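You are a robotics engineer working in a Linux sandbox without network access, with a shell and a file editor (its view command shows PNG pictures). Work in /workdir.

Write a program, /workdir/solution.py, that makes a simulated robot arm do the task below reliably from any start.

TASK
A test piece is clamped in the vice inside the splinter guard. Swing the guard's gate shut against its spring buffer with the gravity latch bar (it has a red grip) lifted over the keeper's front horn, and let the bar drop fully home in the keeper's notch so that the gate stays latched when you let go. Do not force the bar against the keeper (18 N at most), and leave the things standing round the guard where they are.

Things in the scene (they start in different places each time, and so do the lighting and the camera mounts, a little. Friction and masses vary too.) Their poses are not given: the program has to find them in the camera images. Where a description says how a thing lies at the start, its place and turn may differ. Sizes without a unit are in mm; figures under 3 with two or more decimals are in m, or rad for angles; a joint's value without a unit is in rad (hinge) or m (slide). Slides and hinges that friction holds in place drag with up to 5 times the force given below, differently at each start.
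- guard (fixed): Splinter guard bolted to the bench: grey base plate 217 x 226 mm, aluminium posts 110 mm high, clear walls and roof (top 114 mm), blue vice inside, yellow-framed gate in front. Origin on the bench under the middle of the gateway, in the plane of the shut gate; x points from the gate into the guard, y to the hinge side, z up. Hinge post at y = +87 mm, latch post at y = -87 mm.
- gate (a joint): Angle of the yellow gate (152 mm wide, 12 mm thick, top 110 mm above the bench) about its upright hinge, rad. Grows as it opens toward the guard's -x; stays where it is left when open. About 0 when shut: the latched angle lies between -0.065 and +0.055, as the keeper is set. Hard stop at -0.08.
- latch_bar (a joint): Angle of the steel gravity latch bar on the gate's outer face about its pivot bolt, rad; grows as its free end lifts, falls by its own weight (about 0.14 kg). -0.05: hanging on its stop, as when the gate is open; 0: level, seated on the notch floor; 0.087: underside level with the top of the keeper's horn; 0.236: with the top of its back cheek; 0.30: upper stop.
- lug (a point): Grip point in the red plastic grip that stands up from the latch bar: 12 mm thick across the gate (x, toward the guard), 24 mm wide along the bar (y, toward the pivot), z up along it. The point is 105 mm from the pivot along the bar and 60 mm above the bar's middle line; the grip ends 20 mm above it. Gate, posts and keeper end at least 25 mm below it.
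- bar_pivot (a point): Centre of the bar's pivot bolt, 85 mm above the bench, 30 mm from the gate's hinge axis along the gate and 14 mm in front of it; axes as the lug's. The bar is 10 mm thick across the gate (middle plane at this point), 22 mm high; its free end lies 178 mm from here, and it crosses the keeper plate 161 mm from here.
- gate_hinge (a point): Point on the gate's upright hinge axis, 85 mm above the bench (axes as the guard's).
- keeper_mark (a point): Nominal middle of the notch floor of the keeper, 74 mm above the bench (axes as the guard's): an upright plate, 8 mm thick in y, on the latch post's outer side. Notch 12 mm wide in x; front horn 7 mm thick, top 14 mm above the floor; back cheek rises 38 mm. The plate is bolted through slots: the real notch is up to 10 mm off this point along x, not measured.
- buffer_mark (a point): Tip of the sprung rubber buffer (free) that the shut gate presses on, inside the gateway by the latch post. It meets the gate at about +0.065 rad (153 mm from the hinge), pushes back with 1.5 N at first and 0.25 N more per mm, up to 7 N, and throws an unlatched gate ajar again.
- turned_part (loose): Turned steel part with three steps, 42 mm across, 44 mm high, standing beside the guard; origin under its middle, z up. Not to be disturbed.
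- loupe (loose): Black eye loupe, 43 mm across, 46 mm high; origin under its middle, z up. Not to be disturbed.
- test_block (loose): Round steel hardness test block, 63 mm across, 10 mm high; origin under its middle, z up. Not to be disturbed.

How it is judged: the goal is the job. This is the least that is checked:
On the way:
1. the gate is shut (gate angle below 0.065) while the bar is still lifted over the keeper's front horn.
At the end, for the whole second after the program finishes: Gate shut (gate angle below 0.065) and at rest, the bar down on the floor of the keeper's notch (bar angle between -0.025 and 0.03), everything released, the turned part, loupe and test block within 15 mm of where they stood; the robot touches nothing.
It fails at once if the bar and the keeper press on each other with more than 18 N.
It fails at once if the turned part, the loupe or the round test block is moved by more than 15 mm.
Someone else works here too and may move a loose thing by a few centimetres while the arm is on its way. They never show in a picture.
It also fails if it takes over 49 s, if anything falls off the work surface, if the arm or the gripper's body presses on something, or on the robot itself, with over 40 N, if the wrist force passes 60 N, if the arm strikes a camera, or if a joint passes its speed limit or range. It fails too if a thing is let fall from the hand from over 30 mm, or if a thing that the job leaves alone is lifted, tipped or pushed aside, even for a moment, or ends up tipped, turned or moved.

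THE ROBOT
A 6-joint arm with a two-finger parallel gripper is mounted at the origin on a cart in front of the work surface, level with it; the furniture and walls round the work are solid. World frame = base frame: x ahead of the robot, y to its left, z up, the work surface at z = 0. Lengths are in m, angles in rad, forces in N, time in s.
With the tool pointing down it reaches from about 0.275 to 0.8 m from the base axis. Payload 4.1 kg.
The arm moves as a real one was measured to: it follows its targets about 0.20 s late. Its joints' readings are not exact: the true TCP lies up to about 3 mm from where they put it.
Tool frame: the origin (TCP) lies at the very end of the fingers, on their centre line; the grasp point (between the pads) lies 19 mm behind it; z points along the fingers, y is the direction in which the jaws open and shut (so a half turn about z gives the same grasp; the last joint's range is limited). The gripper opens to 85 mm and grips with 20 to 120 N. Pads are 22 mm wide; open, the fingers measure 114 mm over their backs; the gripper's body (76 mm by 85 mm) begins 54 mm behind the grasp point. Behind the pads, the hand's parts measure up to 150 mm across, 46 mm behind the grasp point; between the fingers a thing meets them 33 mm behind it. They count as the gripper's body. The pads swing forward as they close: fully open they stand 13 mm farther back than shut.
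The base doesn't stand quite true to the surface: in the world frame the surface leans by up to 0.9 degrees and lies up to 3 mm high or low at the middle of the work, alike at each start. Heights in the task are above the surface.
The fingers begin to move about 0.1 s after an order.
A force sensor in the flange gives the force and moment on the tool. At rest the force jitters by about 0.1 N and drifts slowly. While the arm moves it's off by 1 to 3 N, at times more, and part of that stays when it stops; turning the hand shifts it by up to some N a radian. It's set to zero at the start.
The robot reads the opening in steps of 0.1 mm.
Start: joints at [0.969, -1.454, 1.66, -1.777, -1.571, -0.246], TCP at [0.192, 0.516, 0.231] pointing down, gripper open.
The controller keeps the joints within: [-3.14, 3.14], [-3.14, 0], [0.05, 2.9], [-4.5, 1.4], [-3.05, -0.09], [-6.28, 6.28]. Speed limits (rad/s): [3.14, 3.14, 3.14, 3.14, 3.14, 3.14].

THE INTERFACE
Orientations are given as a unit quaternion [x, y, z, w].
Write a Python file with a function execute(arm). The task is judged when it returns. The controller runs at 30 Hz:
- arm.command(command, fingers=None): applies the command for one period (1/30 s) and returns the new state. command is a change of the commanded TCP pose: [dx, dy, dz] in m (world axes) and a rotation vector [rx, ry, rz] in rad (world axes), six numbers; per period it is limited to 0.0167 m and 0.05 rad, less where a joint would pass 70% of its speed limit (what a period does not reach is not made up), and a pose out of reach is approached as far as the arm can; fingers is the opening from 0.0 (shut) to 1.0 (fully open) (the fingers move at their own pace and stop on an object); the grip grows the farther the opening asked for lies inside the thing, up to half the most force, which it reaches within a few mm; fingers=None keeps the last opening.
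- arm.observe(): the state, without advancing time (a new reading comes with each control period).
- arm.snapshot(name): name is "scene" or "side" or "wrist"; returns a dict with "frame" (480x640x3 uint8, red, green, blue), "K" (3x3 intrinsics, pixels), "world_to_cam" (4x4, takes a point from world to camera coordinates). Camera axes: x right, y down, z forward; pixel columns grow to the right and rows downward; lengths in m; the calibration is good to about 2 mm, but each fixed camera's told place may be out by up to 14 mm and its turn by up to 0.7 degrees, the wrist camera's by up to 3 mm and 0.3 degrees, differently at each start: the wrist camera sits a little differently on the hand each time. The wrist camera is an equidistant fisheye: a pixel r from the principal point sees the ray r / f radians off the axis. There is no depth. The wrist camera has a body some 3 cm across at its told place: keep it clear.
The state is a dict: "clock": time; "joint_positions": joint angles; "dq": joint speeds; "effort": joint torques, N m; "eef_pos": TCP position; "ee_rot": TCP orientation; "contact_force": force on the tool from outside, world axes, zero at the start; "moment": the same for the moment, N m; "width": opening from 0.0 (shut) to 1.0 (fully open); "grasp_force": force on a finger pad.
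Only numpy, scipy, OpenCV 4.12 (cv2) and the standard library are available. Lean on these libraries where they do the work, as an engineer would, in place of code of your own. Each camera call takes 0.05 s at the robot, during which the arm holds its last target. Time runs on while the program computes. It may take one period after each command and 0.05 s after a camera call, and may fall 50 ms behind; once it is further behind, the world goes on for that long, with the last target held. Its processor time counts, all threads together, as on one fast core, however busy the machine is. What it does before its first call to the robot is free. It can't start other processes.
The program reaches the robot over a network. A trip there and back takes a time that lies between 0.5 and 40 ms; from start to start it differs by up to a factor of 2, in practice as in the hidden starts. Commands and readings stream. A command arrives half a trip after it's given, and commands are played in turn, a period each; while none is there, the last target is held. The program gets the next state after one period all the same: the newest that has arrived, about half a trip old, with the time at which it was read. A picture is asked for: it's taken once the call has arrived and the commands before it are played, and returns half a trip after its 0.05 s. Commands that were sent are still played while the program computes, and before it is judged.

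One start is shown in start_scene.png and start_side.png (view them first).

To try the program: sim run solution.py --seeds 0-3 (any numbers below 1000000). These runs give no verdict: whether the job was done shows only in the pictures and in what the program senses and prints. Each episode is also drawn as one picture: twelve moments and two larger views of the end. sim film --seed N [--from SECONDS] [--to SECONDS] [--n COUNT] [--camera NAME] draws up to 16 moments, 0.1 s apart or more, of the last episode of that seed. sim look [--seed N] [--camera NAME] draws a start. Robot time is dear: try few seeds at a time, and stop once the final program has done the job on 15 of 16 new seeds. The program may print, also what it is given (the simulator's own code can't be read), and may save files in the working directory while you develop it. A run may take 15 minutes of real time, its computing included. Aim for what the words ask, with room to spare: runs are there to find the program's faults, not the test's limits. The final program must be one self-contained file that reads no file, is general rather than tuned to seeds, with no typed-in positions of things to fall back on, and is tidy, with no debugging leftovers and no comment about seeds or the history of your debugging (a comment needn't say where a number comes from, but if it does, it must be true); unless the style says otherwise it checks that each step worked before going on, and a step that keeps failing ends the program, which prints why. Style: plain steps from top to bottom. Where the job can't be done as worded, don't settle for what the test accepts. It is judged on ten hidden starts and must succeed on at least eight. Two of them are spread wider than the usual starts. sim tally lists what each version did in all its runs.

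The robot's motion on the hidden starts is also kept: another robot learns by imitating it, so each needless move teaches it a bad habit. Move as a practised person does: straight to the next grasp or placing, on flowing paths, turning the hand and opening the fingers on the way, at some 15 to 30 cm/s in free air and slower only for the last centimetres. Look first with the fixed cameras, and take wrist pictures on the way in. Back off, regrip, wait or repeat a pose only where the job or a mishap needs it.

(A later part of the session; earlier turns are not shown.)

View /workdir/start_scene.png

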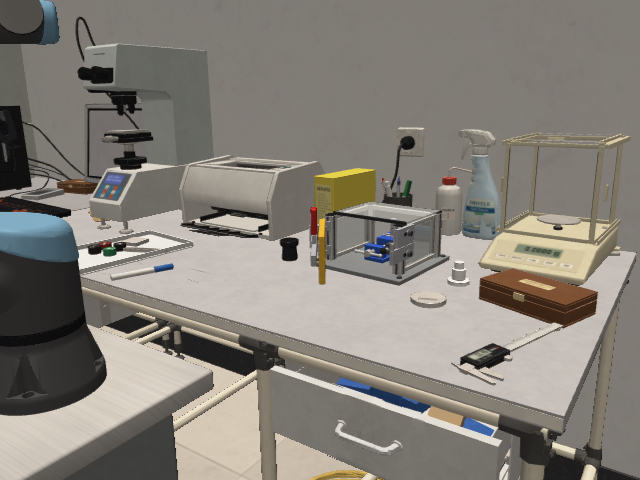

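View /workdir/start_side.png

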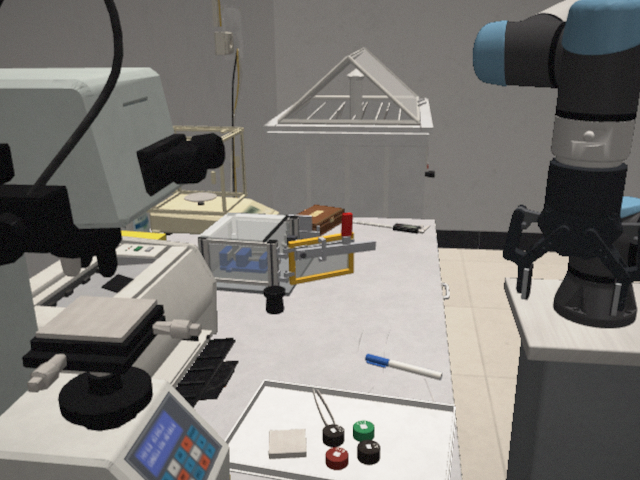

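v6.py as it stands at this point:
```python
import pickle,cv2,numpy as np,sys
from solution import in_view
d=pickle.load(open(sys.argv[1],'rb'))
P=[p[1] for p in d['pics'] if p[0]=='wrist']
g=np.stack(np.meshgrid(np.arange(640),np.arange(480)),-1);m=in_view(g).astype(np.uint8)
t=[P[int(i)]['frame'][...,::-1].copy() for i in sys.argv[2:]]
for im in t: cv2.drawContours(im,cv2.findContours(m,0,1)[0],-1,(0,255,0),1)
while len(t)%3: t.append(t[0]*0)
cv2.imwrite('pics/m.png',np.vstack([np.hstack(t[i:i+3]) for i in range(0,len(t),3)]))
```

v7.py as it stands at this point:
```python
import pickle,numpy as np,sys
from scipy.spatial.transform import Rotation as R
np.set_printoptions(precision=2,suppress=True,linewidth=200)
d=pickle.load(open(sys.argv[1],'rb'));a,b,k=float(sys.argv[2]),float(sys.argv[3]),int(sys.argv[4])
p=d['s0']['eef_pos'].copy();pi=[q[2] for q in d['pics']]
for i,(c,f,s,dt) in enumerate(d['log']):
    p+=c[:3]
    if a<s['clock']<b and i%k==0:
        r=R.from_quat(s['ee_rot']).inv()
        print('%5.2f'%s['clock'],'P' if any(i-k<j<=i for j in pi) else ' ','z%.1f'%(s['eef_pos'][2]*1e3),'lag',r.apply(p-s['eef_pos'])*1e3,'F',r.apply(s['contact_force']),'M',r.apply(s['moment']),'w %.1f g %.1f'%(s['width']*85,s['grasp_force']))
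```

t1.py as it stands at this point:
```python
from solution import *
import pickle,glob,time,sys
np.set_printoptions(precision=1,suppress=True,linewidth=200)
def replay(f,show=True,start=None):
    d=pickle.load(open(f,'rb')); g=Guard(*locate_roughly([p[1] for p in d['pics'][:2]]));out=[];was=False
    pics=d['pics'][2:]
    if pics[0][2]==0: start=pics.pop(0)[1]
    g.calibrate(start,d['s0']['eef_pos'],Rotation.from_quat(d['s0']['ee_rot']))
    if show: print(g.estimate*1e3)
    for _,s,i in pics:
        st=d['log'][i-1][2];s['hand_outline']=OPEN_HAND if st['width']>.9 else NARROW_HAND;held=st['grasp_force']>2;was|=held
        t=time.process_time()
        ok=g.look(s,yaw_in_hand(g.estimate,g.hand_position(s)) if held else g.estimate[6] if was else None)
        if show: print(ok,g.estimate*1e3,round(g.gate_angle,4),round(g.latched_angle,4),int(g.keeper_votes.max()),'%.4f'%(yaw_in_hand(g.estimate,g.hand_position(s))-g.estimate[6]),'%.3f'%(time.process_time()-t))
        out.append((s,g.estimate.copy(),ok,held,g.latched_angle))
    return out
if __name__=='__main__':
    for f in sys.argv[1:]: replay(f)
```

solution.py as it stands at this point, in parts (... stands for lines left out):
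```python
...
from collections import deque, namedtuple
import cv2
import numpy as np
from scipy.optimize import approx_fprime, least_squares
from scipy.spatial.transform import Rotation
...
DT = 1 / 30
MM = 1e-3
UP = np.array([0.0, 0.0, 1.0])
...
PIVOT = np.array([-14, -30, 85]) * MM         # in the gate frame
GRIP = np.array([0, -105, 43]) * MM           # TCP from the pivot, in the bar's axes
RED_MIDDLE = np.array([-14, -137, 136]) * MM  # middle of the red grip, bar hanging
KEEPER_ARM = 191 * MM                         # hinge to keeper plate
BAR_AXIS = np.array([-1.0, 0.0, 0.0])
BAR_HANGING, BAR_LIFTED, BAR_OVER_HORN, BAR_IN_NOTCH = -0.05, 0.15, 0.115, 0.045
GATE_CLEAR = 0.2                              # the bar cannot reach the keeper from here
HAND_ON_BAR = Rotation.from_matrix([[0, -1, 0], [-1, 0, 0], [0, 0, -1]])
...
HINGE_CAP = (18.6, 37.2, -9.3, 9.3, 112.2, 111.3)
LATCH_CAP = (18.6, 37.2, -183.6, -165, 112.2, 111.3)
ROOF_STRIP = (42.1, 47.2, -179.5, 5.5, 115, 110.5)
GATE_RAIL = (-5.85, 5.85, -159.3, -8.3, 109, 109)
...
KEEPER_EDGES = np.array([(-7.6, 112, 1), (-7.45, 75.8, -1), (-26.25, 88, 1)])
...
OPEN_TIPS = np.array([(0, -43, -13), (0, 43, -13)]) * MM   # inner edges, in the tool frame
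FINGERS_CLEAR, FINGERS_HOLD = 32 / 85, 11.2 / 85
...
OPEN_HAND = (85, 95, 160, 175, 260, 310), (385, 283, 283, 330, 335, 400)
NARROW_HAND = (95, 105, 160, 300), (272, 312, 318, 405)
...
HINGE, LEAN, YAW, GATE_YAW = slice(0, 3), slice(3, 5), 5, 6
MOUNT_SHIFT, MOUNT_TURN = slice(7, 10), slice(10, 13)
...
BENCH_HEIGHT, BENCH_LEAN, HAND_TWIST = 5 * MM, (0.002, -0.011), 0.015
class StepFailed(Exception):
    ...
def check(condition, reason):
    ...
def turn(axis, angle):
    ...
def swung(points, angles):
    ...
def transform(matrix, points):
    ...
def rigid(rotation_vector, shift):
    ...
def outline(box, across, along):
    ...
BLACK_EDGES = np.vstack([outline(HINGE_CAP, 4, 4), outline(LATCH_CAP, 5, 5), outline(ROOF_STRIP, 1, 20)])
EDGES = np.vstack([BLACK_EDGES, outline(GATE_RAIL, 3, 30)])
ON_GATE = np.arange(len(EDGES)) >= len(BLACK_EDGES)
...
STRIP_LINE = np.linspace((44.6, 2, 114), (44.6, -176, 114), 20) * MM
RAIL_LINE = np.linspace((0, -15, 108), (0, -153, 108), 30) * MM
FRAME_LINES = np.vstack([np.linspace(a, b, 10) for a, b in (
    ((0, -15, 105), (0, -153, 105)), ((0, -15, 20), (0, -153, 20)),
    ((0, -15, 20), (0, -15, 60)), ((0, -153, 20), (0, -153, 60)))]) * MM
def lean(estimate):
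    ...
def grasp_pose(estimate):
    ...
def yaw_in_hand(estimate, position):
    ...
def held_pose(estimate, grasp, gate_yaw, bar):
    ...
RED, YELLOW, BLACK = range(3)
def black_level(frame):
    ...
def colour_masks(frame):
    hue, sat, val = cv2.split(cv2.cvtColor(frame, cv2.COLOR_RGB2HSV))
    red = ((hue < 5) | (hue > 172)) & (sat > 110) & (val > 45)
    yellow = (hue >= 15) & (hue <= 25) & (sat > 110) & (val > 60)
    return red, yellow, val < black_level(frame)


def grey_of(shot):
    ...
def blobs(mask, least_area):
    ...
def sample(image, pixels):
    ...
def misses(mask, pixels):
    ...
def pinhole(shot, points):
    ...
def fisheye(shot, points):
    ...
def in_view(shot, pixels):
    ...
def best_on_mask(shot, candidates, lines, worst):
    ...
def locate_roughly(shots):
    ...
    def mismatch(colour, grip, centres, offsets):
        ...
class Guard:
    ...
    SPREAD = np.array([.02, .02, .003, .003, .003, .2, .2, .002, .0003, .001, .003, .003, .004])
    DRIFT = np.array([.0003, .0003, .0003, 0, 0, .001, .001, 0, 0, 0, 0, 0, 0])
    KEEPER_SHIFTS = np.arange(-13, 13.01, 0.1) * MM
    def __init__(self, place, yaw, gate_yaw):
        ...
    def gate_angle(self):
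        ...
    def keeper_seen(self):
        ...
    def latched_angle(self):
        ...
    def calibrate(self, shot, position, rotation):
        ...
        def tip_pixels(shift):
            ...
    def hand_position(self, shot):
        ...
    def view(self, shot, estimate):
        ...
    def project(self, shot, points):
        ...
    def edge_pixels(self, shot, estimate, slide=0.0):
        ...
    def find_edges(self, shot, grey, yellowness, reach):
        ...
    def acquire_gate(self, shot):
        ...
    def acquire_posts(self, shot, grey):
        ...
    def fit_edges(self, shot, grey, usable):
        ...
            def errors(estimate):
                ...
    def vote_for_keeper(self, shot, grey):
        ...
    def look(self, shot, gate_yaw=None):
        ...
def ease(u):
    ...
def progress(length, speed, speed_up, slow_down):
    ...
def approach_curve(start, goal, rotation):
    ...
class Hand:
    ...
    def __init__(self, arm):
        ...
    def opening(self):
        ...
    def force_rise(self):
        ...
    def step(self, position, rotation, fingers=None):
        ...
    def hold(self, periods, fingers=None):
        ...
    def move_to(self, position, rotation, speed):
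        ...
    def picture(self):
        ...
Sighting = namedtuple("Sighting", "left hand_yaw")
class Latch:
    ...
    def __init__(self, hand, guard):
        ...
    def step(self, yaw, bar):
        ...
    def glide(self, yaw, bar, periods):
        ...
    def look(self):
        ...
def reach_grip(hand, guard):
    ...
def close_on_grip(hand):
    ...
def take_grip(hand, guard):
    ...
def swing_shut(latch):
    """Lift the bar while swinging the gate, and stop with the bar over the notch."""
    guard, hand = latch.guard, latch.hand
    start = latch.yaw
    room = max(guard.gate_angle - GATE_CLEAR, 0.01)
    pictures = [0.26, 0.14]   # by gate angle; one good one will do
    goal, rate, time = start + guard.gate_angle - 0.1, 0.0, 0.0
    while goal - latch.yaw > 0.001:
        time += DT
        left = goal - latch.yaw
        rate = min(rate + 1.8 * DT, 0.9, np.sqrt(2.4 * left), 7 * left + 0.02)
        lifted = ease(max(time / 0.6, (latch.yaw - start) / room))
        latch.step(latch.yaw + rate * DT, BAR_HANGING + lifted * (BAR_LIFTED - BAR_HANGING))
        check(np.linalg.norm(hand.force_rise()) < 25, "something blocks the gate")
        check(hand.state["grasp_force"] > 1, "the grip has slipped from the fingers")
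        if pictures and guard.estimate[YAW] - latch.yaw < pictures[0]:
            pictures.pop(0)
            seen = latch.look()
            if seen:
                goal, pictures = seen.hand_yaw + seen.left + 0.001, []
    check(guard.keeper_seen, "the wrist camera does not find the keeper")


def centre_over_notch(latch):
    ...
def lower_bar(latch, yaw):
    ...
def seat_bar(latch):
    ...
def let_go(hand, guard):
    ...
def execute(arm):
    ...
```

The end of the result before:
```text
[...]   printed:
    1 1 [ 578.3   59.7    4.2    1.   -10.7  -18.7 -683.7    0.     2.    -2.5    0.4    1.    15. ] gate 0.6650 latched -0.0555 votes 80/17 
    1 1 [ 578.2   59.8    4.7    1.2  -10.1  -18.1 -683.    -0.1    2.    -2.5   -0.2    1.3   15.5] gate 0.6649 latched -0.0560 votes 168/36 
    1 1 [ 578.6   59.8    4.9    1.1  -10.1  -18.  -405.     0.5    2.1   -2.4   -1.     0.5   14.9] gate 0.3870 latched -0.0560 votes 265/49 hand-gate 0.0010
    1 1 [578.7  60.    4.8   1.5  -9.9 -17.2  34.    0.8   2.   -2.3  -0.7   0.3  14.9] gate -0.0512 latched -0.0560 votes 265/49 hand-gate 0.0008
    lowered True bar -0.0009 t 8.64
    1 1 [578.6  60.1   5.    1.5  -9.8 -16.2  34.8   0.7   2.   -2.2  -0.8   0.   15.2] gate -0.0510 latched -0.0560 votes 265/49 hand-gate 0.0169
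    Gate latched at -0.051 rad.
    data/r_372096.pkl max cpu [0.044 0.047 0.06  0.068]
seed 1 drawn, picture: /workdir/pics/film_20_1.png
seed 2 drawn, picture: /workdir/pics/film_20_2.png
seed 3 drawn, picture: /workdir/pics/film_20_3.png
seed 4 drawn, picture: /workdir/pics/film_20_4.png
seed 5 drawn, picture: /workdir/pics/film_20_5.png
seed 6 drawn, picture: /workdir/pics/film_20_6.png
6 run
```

```bash
cd /workdir; cat > v6.py <<'E'
import pickle,cv2,numpy as np,sys
t=[]
for f in sys.argv[1:]:
    d=pickle.load(open(f,'rb'))
    t+=[p[1]['frame'][...,::-1].copy() for p in d['pics'][3:] ]
while len(t)%3: t.append(t[0]*0)
cv2.imwrite('pics/m.png',np.vstack([np.hstack(t[i:i+3]) for i in range(0,len(t),3)]))
E
python3 v6.py data/r_414709.pkl data/r_523036.pkl; python3 v7.py data/r_414709.pkl 0 5 6
```

View /workdir/pics/m.png

```text
 0.22 P z231.3 lag [ 0.    0.01 -0.04] F [-0.22  0.08  0.09] M [-0.  0.  0.] w 85.0 g 0.0
 0.42   z231.5 lag [-5.38  5.24 -2.47] F [ 0.8  -0.26 -0.05] M [0.02 0.05 0.  ] w 85.0 g 0.0
 0.62   z234.8 lag [-18.07  21.02  -8.77] F [ 0.34 -0.73  0.56] M [ 0.04  0.07 -0.01] w 85.0 g 0.0
 0.82   z244.1 lag [-19.48  35.1  -11.78] F [2.48 0.66 0.84] M [-0.03  0.06  0.02] w 85.0 g 0.0
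 1.02   z255.7 lag [-11.    41.09 -11.58] F [ 0.64 -0.93 -1.65] M [-0.1   0.12  0.03] w 85.0 g 0.0
 1.22   z266.7 lag [ -0.35  43.02 -10.85] F [ 1.06 -0.47 -1.2 ] M [-0.13  0.19  0.05] w 85.0 g 0.0
 1.42   z276.6 lag [ 10.49  41.98 -10.01] F [4.03 3.59 0.49] M [-0.14  0.25  0.09] w 85.0 g 0.0
 1.62   z285.3 lag [20.75 38.27 -8.98] F [ 5.79 -1.5   1.26] M [-0.13  0.34  0.13] w 85.0 g 0.0
 1.82   z292.7 lag [29.75 32.18 -7.66] F [ 6.1   1.73 -0.23] M [-0.1   0.39  0.17] w 85.0 g 0.0
 2.02   z298.4 lag [37.03 24.1  -5.99] F [ 7.16 -0.41 -2.04] M [-0.04  0.43  0.21] w 85.0 g 0.0
 2.22   z302.2 lag [42.08 14.54 -3.77] F [ 6.73 -1.6  -0.13] M [0.01 0.48 0.25] w 85.0 g 0.0
 2.42   z303.5 lag [44.54  4.2  -0.63] F [ 9.05  1.07 -0.31] M [0.08 0.5  0.28] w 85.0 g 0.0
 2.62   z301.5 lag [44.19 -6.15  3.84] F [ 6.51 -3.4  -0.96] M [0.13 0.55 0.33] w 85.0 g 0.0
 2.82   z294.9 lag [ 40.78 -15.09  10.6 ] F [ 8.11 -5.1  -2.2 ] M [0.21 0.52 0.33] w 85.0 g 0.0
 3.08 P z277.1 lag [ 25.86 -15.07  16.67] F [ 6.82 -3.87 -0.08] M [0.27 0.49 0.32] w 85.0 g 0.0
 3.35 P z247.7 lag [16.72 -9.09 22.07] F [ 6.74 -5.94 -0.66] M [0.37 0.58 0.34] w 85.0 g 0.0
```

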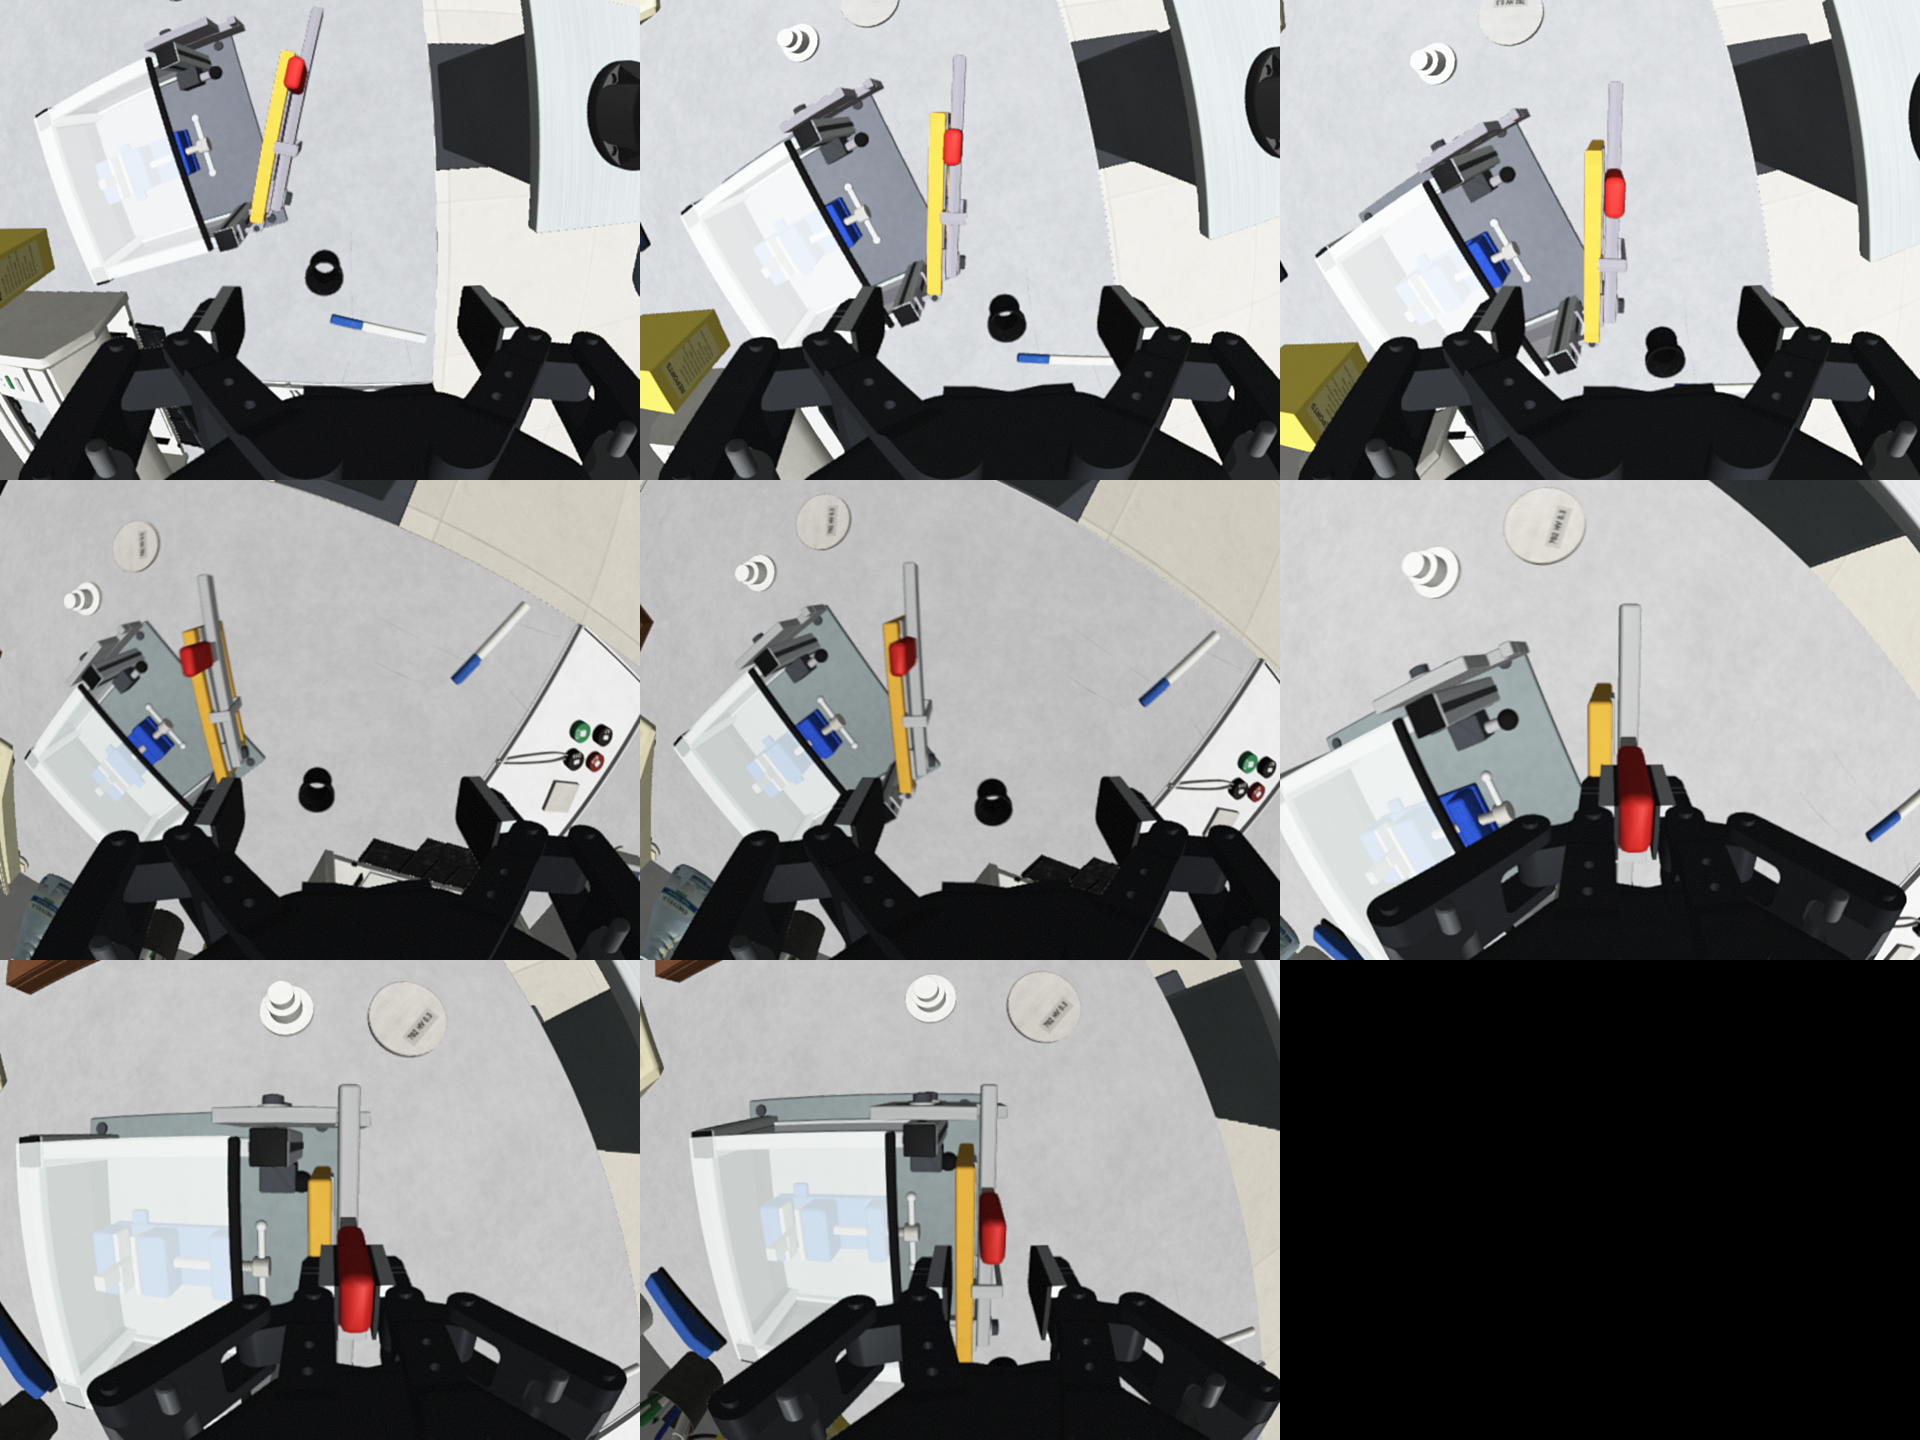

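```bash
cd /workdir; python3 - <<'E'
s=open('solution.py').read()
s=s.replace("    yellow = (hue >= 15) & (hue <= 25) & (sat > 110) & (val > 60)\n","    # Overexposure takes the gate's orange yellow toward lemon.\n    yellow = (hue >= 15) & (hue <= np.where(val > 235, 31, 25)) & (sat > 90) & (val > 60)\n")
open('solution.py','w').write(s)
E
python3 t1.py data/r_414709.pkl; python3 - <<'E'
from t1 import *
o=replay('data/r_523036.pkl');d=pickle.load(open('data/r_523036.pkl','rb'))
g=Guard((0,0),0,0);g.calibrate(d['pics'][2][1],d['s0']['eef_pos'],Rotation.from_quat(d['s0']['ee_rot']));t=[]
for s,x,*_ in o[:4]:
    g.estimate=x;f=s['frame'];F,n,ok=g.find_edges(s,grey_of(s),f[...,0].astype(np.float32)-f[...,2],2);p=g.edge_pixels(s,x)
    im=cv2.resize(f[110:330,60:360,::-1],None,fx=3.3,fy=3.3,interpolation=2)
    for a,b in zip(p[ok],F[ok]):
        cv2.circle(im,tuple(((a-(60,110)+.5)*3.3).astype(int)),1,(255,0,255),-1);cv2.circle(im,tuple(((b-(60,110)+.5)*3.3).astype(int)),1,(0,255,0),-1)
    t.append(im)
cv2.imwrite('pics/m.png',np.vstack([np.hstack(t[:2]),np.hstack(t[2:])]))
E
```

View /workdir/pics/m.png

```text
[ 481.3   92.2    5.     2.   -11.   183.4 -291.6    0.     2.     1.2    0.     0.    15. ]
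(True, np.True_) [ 481.1   84.6    3.5    1.5  -10.7  164.  -315.2    0.     2.     1.3   -0.4    0.5   15. ] 0.4791 0.0414 79 -0.8115 0.105
(True, np.True_) [ 481.2   84.     3.8    1.8   -9.9  164.5 -314.6   -0.5    2.     1.3   -1.5    0.1   15.7] 0.479 0.0419 171 -0.2468 0.056
(True, np.True_) [ 481.5   84.1    3.8    2.2   -9.3  165.4 -314.1   -0.5    2.     1.3   -2.6    0.3   16.3] 0.4794 0.0419 269 -0.0643 0.053
[  614.1    58.6     5.      2.    -11.   -566.6 -1116.6     0.      1.6    -0.1     0.      0.     15. ]
(True, np.True_) [  599.1    40.5     5.1     1.2   -10.1  -544.4 -1083.7     0.      1.6    -0.1     0.5     1.1    15. ] 0.5392 -0.0178 52 -0.8148 0.102
(True, np.True_) [  599.3    39.9     4.6     0.9    -9.3  -547.5 -1088.3    -0.      1.6    -0.1     0.6     1.6    14.1] 0.5408 -0.0168 120 -0.4595 0.055
(True, np.True_) [ 600.7   40.8    4.3    1.5   -9.4 -544.3 -918.9    0.5    1.5   -0.5    0.2    4.1   17.2] 0.3746 -0.0168 190 0.0043 0.051
(True, np.True_) [ 599.7   40.2    4.2    1.5   -9.2 -543.2 -525.3   -0.6    1.5   -0.5   -0.7    3.9   17.7] -0.018 -0.0168 190 0.0033 0.050
(True, np.True_) [ 599.5   40.6    4.7    1.4   -8.9 -542.5 -533.4   -0.8    1.5   -0.1   -1.1    3.5   18.2] -0.0091 -0.0168 190 0.0186 0.051
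```

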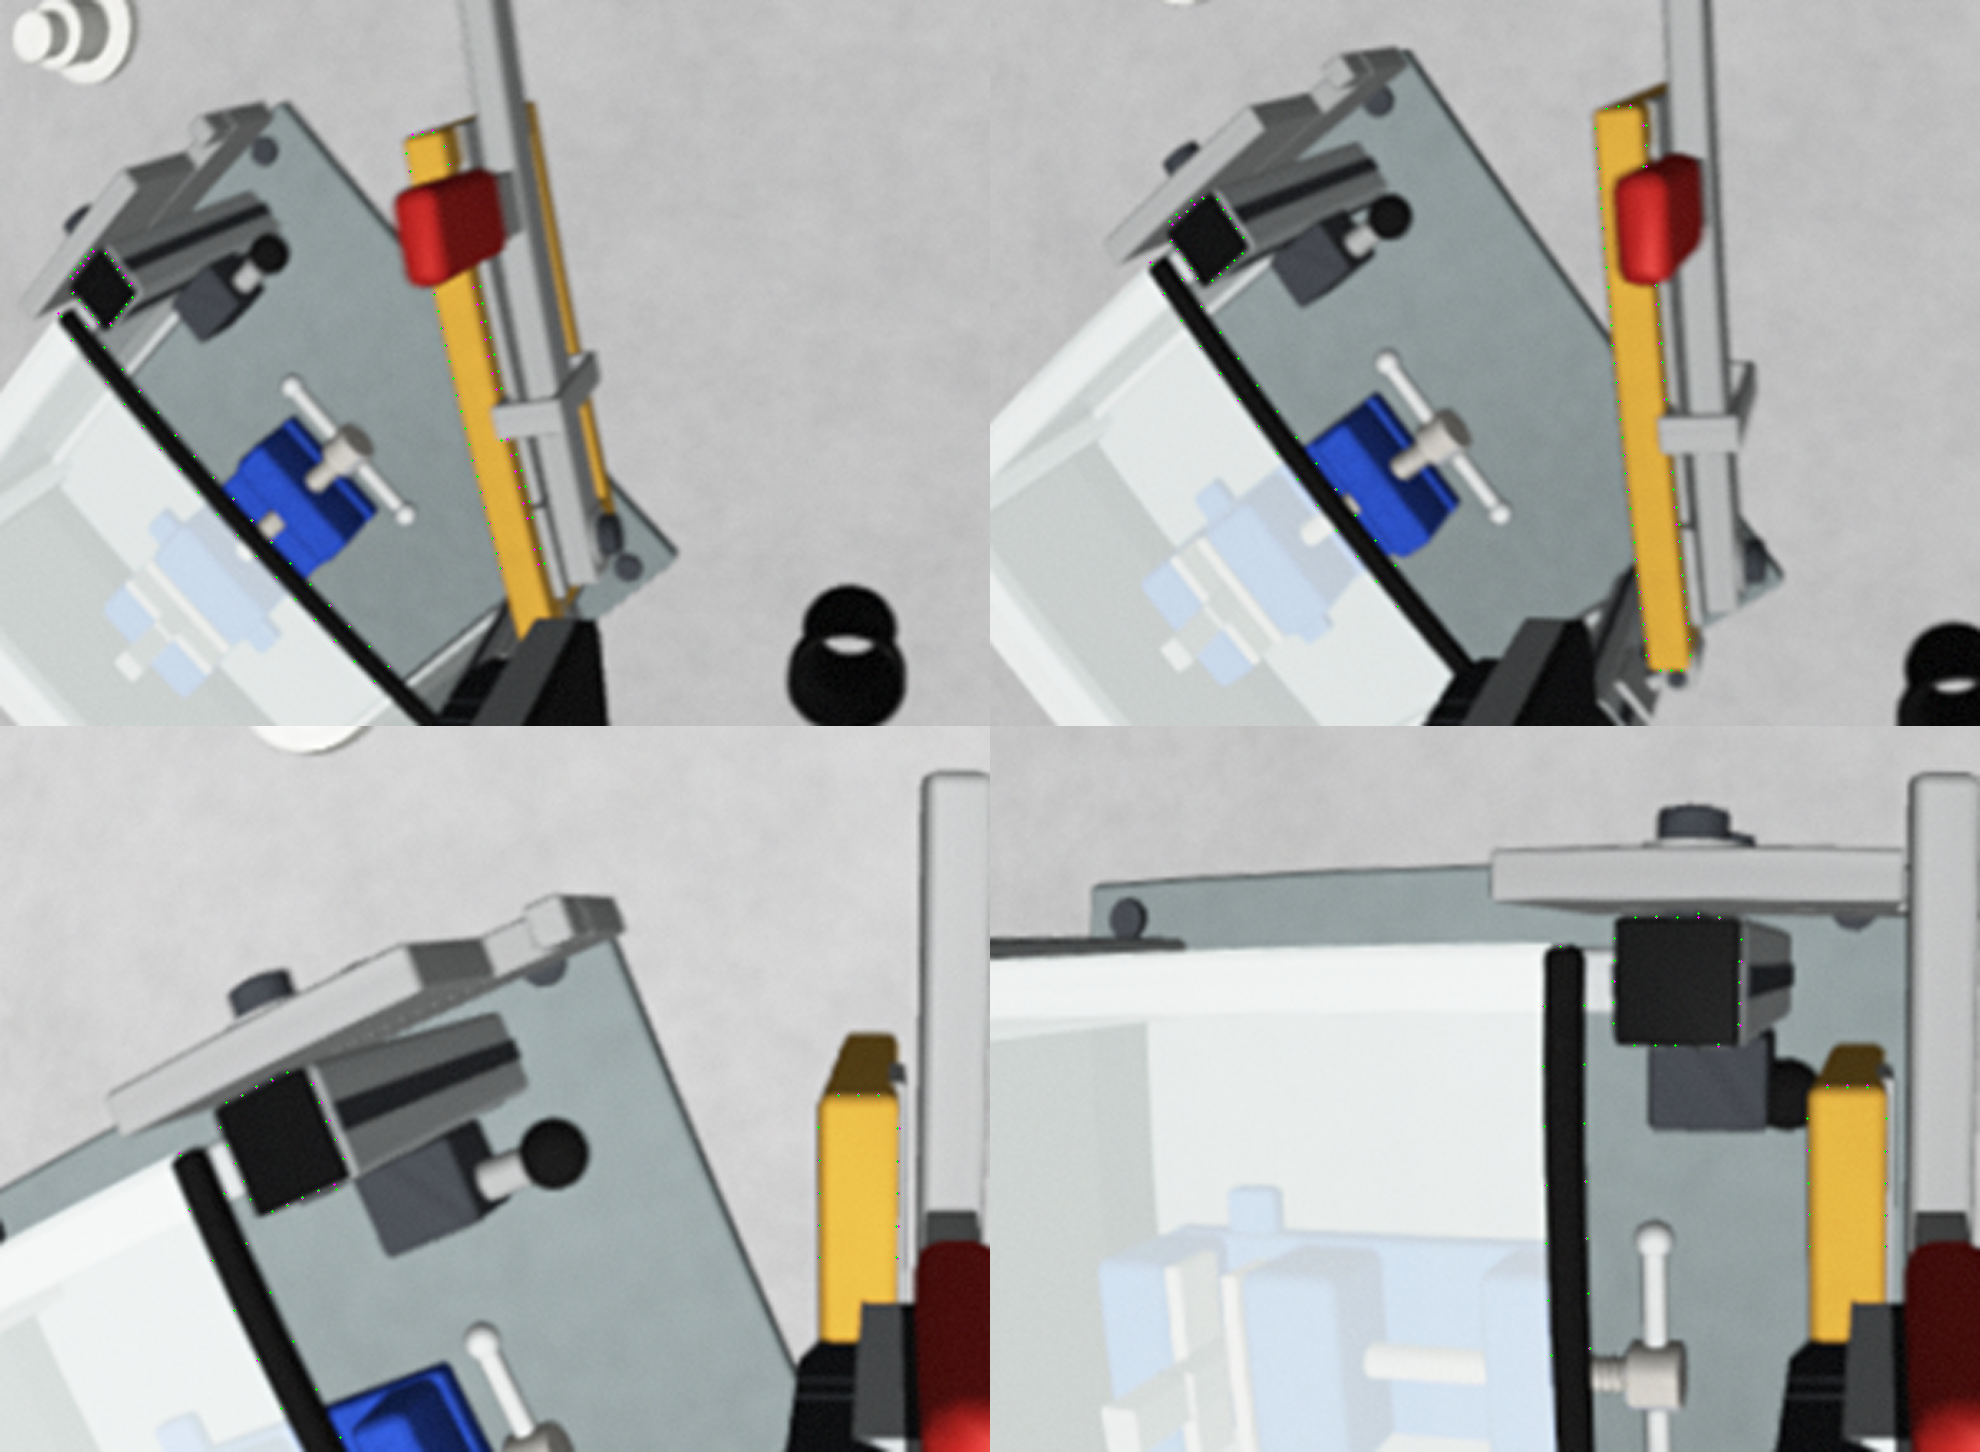

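```bash
cd /workdir; python3 - <<'E'
s=open('solution.py').read()
s=s.replace('check(np.linalg.norm(hand.force_rise()) < 25,','check(hand.force_rise() @ hand.rotation.apply((0, 1, 0)) < 20,')
open('solution.py','w').write(s)
import pickle,numpy as np
d=pickle.load(open('data/r_498267.pkl','rb'))
t=np.array([l[2]['clock'] for l in d['log']]);p=np.array([l[2]['eef_pos'] for l in d['log']]);q=np.array([l[2]['joint_positions'] for l in d['log']])
v=np.linalg.norm(np.diff(p,axis=0),axis=1)/np.diff(t)
print(' '.join('%.2f:%d'%(a,b*1e3) for a,b in list(zip(t,v))[::2]));print(q.min(0),q.max(0))
E
cat solution.py logwrap.py > devh.py; cat >> devh.py <<'E'
_c=centre_over_notch;_n=[0]
def centre_over_notch(latch):
    _n[0]+=1
    return _c(latch)-(0.011 if _n[0]==1 else 0)
_cg=close_on_grip;_m=[0]
def close_on_grip(hand):
    _m[0]+=1
    return _cg(hand) and _m[0]>1
E
sim run devh.py --seeds 5; python3 v7.py data/r_414709.pkl 8.5 14.5 2 | awk '{print}' | cut -c1-100
```

```text
0.23:0 0.30:1 0.37:6 0.43:24 0.50:55 0.57:95 0.63:141 0.70:185 0.77:221 0.83:244 0.90:258 0.97:265 1.03:266 1.10:269 1.17:270 1.23:270 1.30:271 1.37:271 1.43:269 1.50:271 1.57:271 1.63:269 1.70:271 1.77:270 1.83:269 1.90:271 1.97:271 2.03:270 2.10:269 2.17:271 2.23:270 2.30:270 2.37:270 2.43:269 2.57:212 2.63:199 2.70:237 2.83:208 2.90:179 2.97:197 3.03:209 3.10:209 3.17:198 3.23:183 3.30:162 3.37:141 3.43:117 3.50:94 3.57:74 3.63:53 3.70:36 3.77:24 3.83:12 3.90:6 3.97:3 4.03:2 4.10:1 4.17:0 4.23:1 4.30:11 4.37:29 4.43:49 4.50:65 4.57:81 4.63:92 4.70:103 4.77:109 4.83:109 4.90:107 4.97:96 5.10:63 5.17:69 5.23:77 5.30:79 5.37:75 5.43:69 5.50:59 5.57:46 5.63:35 5.70:25 5.77:17 5.83:10 5.90:8 5.97:12 6.03:13 6.17:8 6.24:5 6.31:6 6.38:6 6.44:7 6.51:7 6.58:8 6.64:8 6.71:8 6.78:8 6.84:8 6.91:7 6.97:8 7.04:8 7.11:8 7.17:7 7.24:7 7.31:8 7.38:7 7.44:8 7.51:8 7.58:6 7.64:5 7.71:5 7.78:4 7.84:4 7.91:3 7.97:2 8.04:2 8.11:3 8.18:3 8.24:3 8.31:3 8.38:1 8.44:0 8.51:2 8.57:7 8.64:2 8.71:0 8.78:13 8.84:41 8.91:85 8.97:129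 9.04:160 9.11:171 9.18:157
[-0.479868 -1.872096  1.660008 -2.112276 -1.716792 -4.868388] [ 0.96894  -1.453464  2.20236  -1.617456 -1.52598  -0.246072]
seed 5: ran (13.76 s)
  peaks (forces smoothed over 0.04 s; joint_speed as a share of its limit): {'wrist_N': 13.29, 'joint_speed': 0.26}
  printed:
    1 1 [ 481.1   84.6    3.5    1.5  -10.7  164.  -315.2    0.     2.     1.3   -0.4    0.5   15. ] gate 0.4791 latched 0.0414 votes 79/4 
    1 1 [ 481.1   83.9    3.7    1.8  -10.   164.6 -314.5   -0.6    2.     1.3   -1.3    0.1   15.6] gate 0.4791 latched 0.0419 votes 171/11 
    1 1 [ 481.7   84.1    2.9    2.4  -10.1  166.8 -319.2   -0.5    2.     1.4   -1.4   -0.4   15.6] gate 0.4860 latched 0.0429 votes 266/10 
    1 1 [ 482.    84.9    3.3    2.4  -10.7  167.2 -212.5    0.4    2.     1.5   -1.4   -0.8   15.8] gate 0.3797 latched 0.0429 votes 375/14 hand-gate 0.0008
    1 1 [482.4  86.    3.3   2.6 -10.5 167.7 120.6   1.6   2.    1.5  -1.1  -0.8  15.7] gate 0.0472 latched 0.0429 votes 375/14 hand-gate 0.0001
    lowered True bar -0.0056 t 11.55
    1 1 [482.4  86.1   3.5   2.5 -10.5 168.2 122.    1.6   2.    1.7  -1.1  -1.   15.8] gate 0.0462 latched 0.0429 votes 375/14 hand-gate 0.0051
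    Gate latched at +0.046 rad.
    data/r_414709.pkl max cpu [0.0479 0.0508 0.0663 0.0917]
seed 5 drawn, picture: /workdir/pics/film_21_5.png
1 run
 8.55   z146.0 lag [ 0.19 -8.9   0.13] F [ 8.79 -3.04 -2.8 ] M [-0.23  1.    0.33] w 11.6 g 23.8
 8.62   z146.1 lag [ 0.14 -6.52  0.2 ] F [ 8.27 -2.28 -2.99] M [-0.2   0.87  0.33] w 11.6 g 23.7
 8.68   z146.2 lag [ 0.01 -4.53  0.26] F [ 9.79 -2.89 -1.82] M [-0.15  0.81  0.34] w 11.6 g 23.7
 8.75   z146.2 lag [-0.09 -3.    0.27] F [ 9.76 -3.02 -3.04] M [-0.17  0.77  0.32] w 11.6 g 23.8
 8.82   z146.2 lag [-0.15 -1.9   0.36] F [ 9.63 -0.28 -3.74] M [-0.56  0.77  0.39] w 11.6 g 23.9
 8.88   z146.2 lag [ 0.09 -1.09  1.16] F [ 9.49 -0.36 -3.98] M [-0.55  0.72  0.42] w 11.6 g 23.9
 8.95   z146.1 lag [ 0.4  -0.59  2.24] F [ 9.58 -0.13 -3.99] M [-0.62  0.82  0.43] w 11.6 g 23.9
 9.02   z145.7 lag [ 0.67 -0.33  2.85] F [ 9.73  0.27 -3.64] M [-0.64  0.85  0.42] w 11.6 g 23.9
 9.08   z145.0 lag [ 0.54 -0.18  2.54] F [ 9.88  0.19 -4.19] M [-0.59  0.82  0.44] w 11.6 g 23.9
 9.22 P z143.6 lag [0.   0.31 1.1 ] F [ 9.31 -0.39 -3.72] M [-0.53  0.68  0.45] w 11.6 g 23.9
 9.28   z143.2 lag [0.04 0.3  1.09] F [ 9.27 -1.08 -3.67] M [-0.36  0.66  0.39] w 11.6 g 23.8
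 9.35   z142.9 lag [0.14 0.21 1.26] F [ 8.86 -2.78 -3.42] M [-0.08  0.68  0.32] w 11.6 g 23.7
 9.42   z142.6 lag [0.23 0.12 1.45] F [ 8.69 -2.07 -2.88] M [-0.17  0.7   0.27] w 11.6 g 23.7
 9.48   z142.2 lag [0.26 0.03 1.53] F [ 9.13 -1.41 -2.61] M [-0.21  0.71  0.25] w 11.6 g 23.7
 9.55   z141.8 lag [0.28 0.01 1.59] F [ 9.04 -1.67 -2.35] M [-0.23  0.7   0.23] w 11.6 g 23.6
 9.62   z141.4 lag [ 0.31 -0.01  1.63] F [ 9.26 -1.6  -3.01] M [-0.24  0.69  0.22] w 11.6 g 23.6
 9.68   z140.9 lag [ 0.34 -0.02  1.64] F [ 9.22 -1.67 -2.99] M [-0.24  0.68  0.21] w 11.6 g 23.6
 9.75   z140.4 lag [ 0.34 -0.02  1.63] F [ 9.21 -1.81 -2.48] M [-0.23  0.67  0.21] w 11.6 g 23.7
 9.82   z140.0 lag [0.34 0.1  1.75] F [ 7.44 -2.59 -4.42] M [0.02 0.4  0.15] w 11.6 g 24.0
 9.88   z139.6 lag [0.36 0.19 1.78] F [ 7.86 -4.17 -2.52] M [0.42 0.59 0.1 ] w 11.6 g 23.7
 9.95   z139.1 lag [0.37 0.21 1.78] F [ 8.14 -4.43 -2.32] M [0.44 0.6  0.11] w 11.6 g 23.8
10.02   z138.6 lag [0.38 0.21 1.76] F [ 8.26 -4.74 -2.7 ] M [0.47 0.62 0.11] w 11.6 g 23.8
10.08   z138.1 lag [0.38 0.21 1.77] F [ 8.6  -4.73 -2.59] M [0.48 0.6  0.11] w 11.6 g 23.7
10.15   z137.7 lag [0.38 0.23 1.79] F [ 8.12 -5.14 -2.52] M [0.51 0.6  0.11] w 11.6 g 23.7
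10.22   z137.2 lag [0.37 0.26 1.8 ] F [ 8.26 -5.33 -2.53] M [0.54 0.6  0.11] w 11.6 g 23.8
10.28   z136.7 lag [0.39 0.24 1.79] F [ 8.73 -4.9  -1.98] M [0.54 0.61 0.12] w 11.6 g 23.8
10.35   z136.2 lag [0.39 0.26 1.79] F [ 7.93 -5.   -2.73] M [0.56 0.6  0.11] w 11.6 g 23.8
10.42   z135.7 lag [0.38 0.25 1.78] F [ 7.95 -5.45 -2.59] M [0.56 0.6  0.11] w 11.6 g 23.8
10.48   z135.2 lag [0.37 0.26 1.69] F [ 8.   -5.32 -2.58] M [0.59 0.58 0.11] w 11.6 g 23.8
10.55   z134.8 lag [0.31 0.28 1.57] F [ 7.84 -5.28 -2.62] M [0.61 0.59 0.1 ] w 11.6 g 23.8
10.62   z134.3 lag [0.22 0.27 1.37] F [ 7.85 -5.58 -2.34] M [0.62 0.58 0.1 ] w 11.6 g 23.8
10.68   z133.9 lag [0.15 0.28 1.21] F [ 7.84 -5.18 -2.47] M [0.64 0.58 0.12] w 11.6 g 23.8
10.75   z133.6 lag [0.12 0.27 1.07] F [ 8.1  -5.74 -2.81] M [0.65 0.58 0.13] w 11.6 g 23.8
10.82   z133.3 lag [0.08 0.28 0.99] F [ 7.97 -5.56 -2.81] M [0.67 0.58 0.11] w 11.6 g 23.8
10.88   z133.1 lag [0.06 0.29 0.96] F [ 8.45 -5.23 -3.16] M [0.66 0.6  0.12] w 11.6 g 23.8
10.95   z132.8 lag [0.06 0.29 0.92] F [ 8.11 -5.65 -3.11] M [0.67 0.6  0.13] w 11.6 g 23.8
11.02   z132.6 lag [0.07 0.3  0.89] F [ 8.25 -5.34 -3.12] M [0.66 0.6  0.13] w 11.6 g 23.8
11.08   z132.4 lag [0.07 0.29 0.91] F [ 8.06 -5.97 -3.18] M [0.68 0.61 0.13] w 11.6 g 23.8
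11.15   z132.2 lag [0.05 0.3  0.9 ] F [ 8.21 -5.85 -2.62] M [0.68 0.61 0.13] w 11.6 g 23.8
11.22   z132.0 lag [0.08 0.31 0.89] F [ 8.43 -5.85 -2.69] M [0.68 0.62 0.13] w 11.6 g 23.8
11.28   z131.8 lag [0.07 0.3  0.9 ] F [ 8.05 -5.53 -2.56] M [0.69 0.61 0.12] w 11.6 g 23.8
11.35   z131.6 lag [0.05 0.31 0.9 ] F [ 8.31 -6.05 -2.78] M [0.7  0.62 0.13] w 11.6 g 23.8
11.42   z131.4 lag [0.07 0.3  0.91] F [ 8.04 -6.   -2.79] M [0.7  0.62 0.13] w 11.6 g 23.8
11.48   z131.3 lag [0.08 0.32 0.92] F [ 8.11 -5.73 -2.86] M [0.7  0.6  0.13] w 11.6 g 23.8
11.55   z131.1 lag [0.11 0.34 0.99] F [ 5.74 -3.43 -8.15] M [0.07 0.08 0.12] w 11.6 g 24.6
11.62   z131.1 lag [0.15 0.37 0.95] F [  3.21  -1.8  -12.31] M [-0.44 -0.31  0.11] w 11.6 g 25.1
11.68   z131.0 lag [0.1  0.35 0.88] F [ 6.95 -3.59 -0.81] M [0.2  0.35 0.32] w 13.1 g 0.0
11.75   z130.4 lag [0.05 0.06 0.27] F [ 7.27 -2.96  0.  ] M [0.19 0.43 0.31] w 22.5 g 0.0
11.82   z130.2 lag [ 0.03 -0.01 -0.47] F [ 7.33 -3.1  -0.33] M [0.19 0.44 0.31] w 31.4 g 0.0
11.88   z130.2 lag [-0.03 -0.03 -3.96] F [ 7.22 -3.23 -0.4 ] M [0.2  0.44 0.31] w 31.9 g 0.0
11.95   z130.8 lag [ -0.09  -0.15 -11.14] F [ 7.18 -3.2   0.49] M [0.19 0.44 0.31] w 31.9 g 0.0
12.02   z133.0 lag [ -0.09  -0.33 -20.54] F [ 7.53 -3.46  0.34] M [0.2  0.45 0.32] w 31.9 g 0.0
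12.08   z137.9 lag [ -0.16  -0.4  -28.88] F [ 6.32 -3.81  1.98] M [0.2  0.46 0.32] w 31.9 g 0.0
12.15   z145.8 lag [ -0.27  -0.35 -34.04] F [ 7.34 -3.63 -0.5 ] M [0.17 0.48 0.32] w 31.9 g 0.0
12.22   z156.1 lag [ -0.36  -0.18 -34.54] F [ 7.58 -4.77 -1.16] M [0.23 0.46 0.33] w 31.9 g 0.0
12.28   z167.5 lag [ -0.4    0.03 -29.85] F [ 7.   -4.23  0.9 ] M [0.17 0.49 0.34] w 31.9 g 0.0
12.35   z178.3 lag [ -0.38   0.23 -21.6 ] F [ 6.55 -3.91 -0.93] M [0.18 0.45 0.32] w 31.9 g 0.0
```

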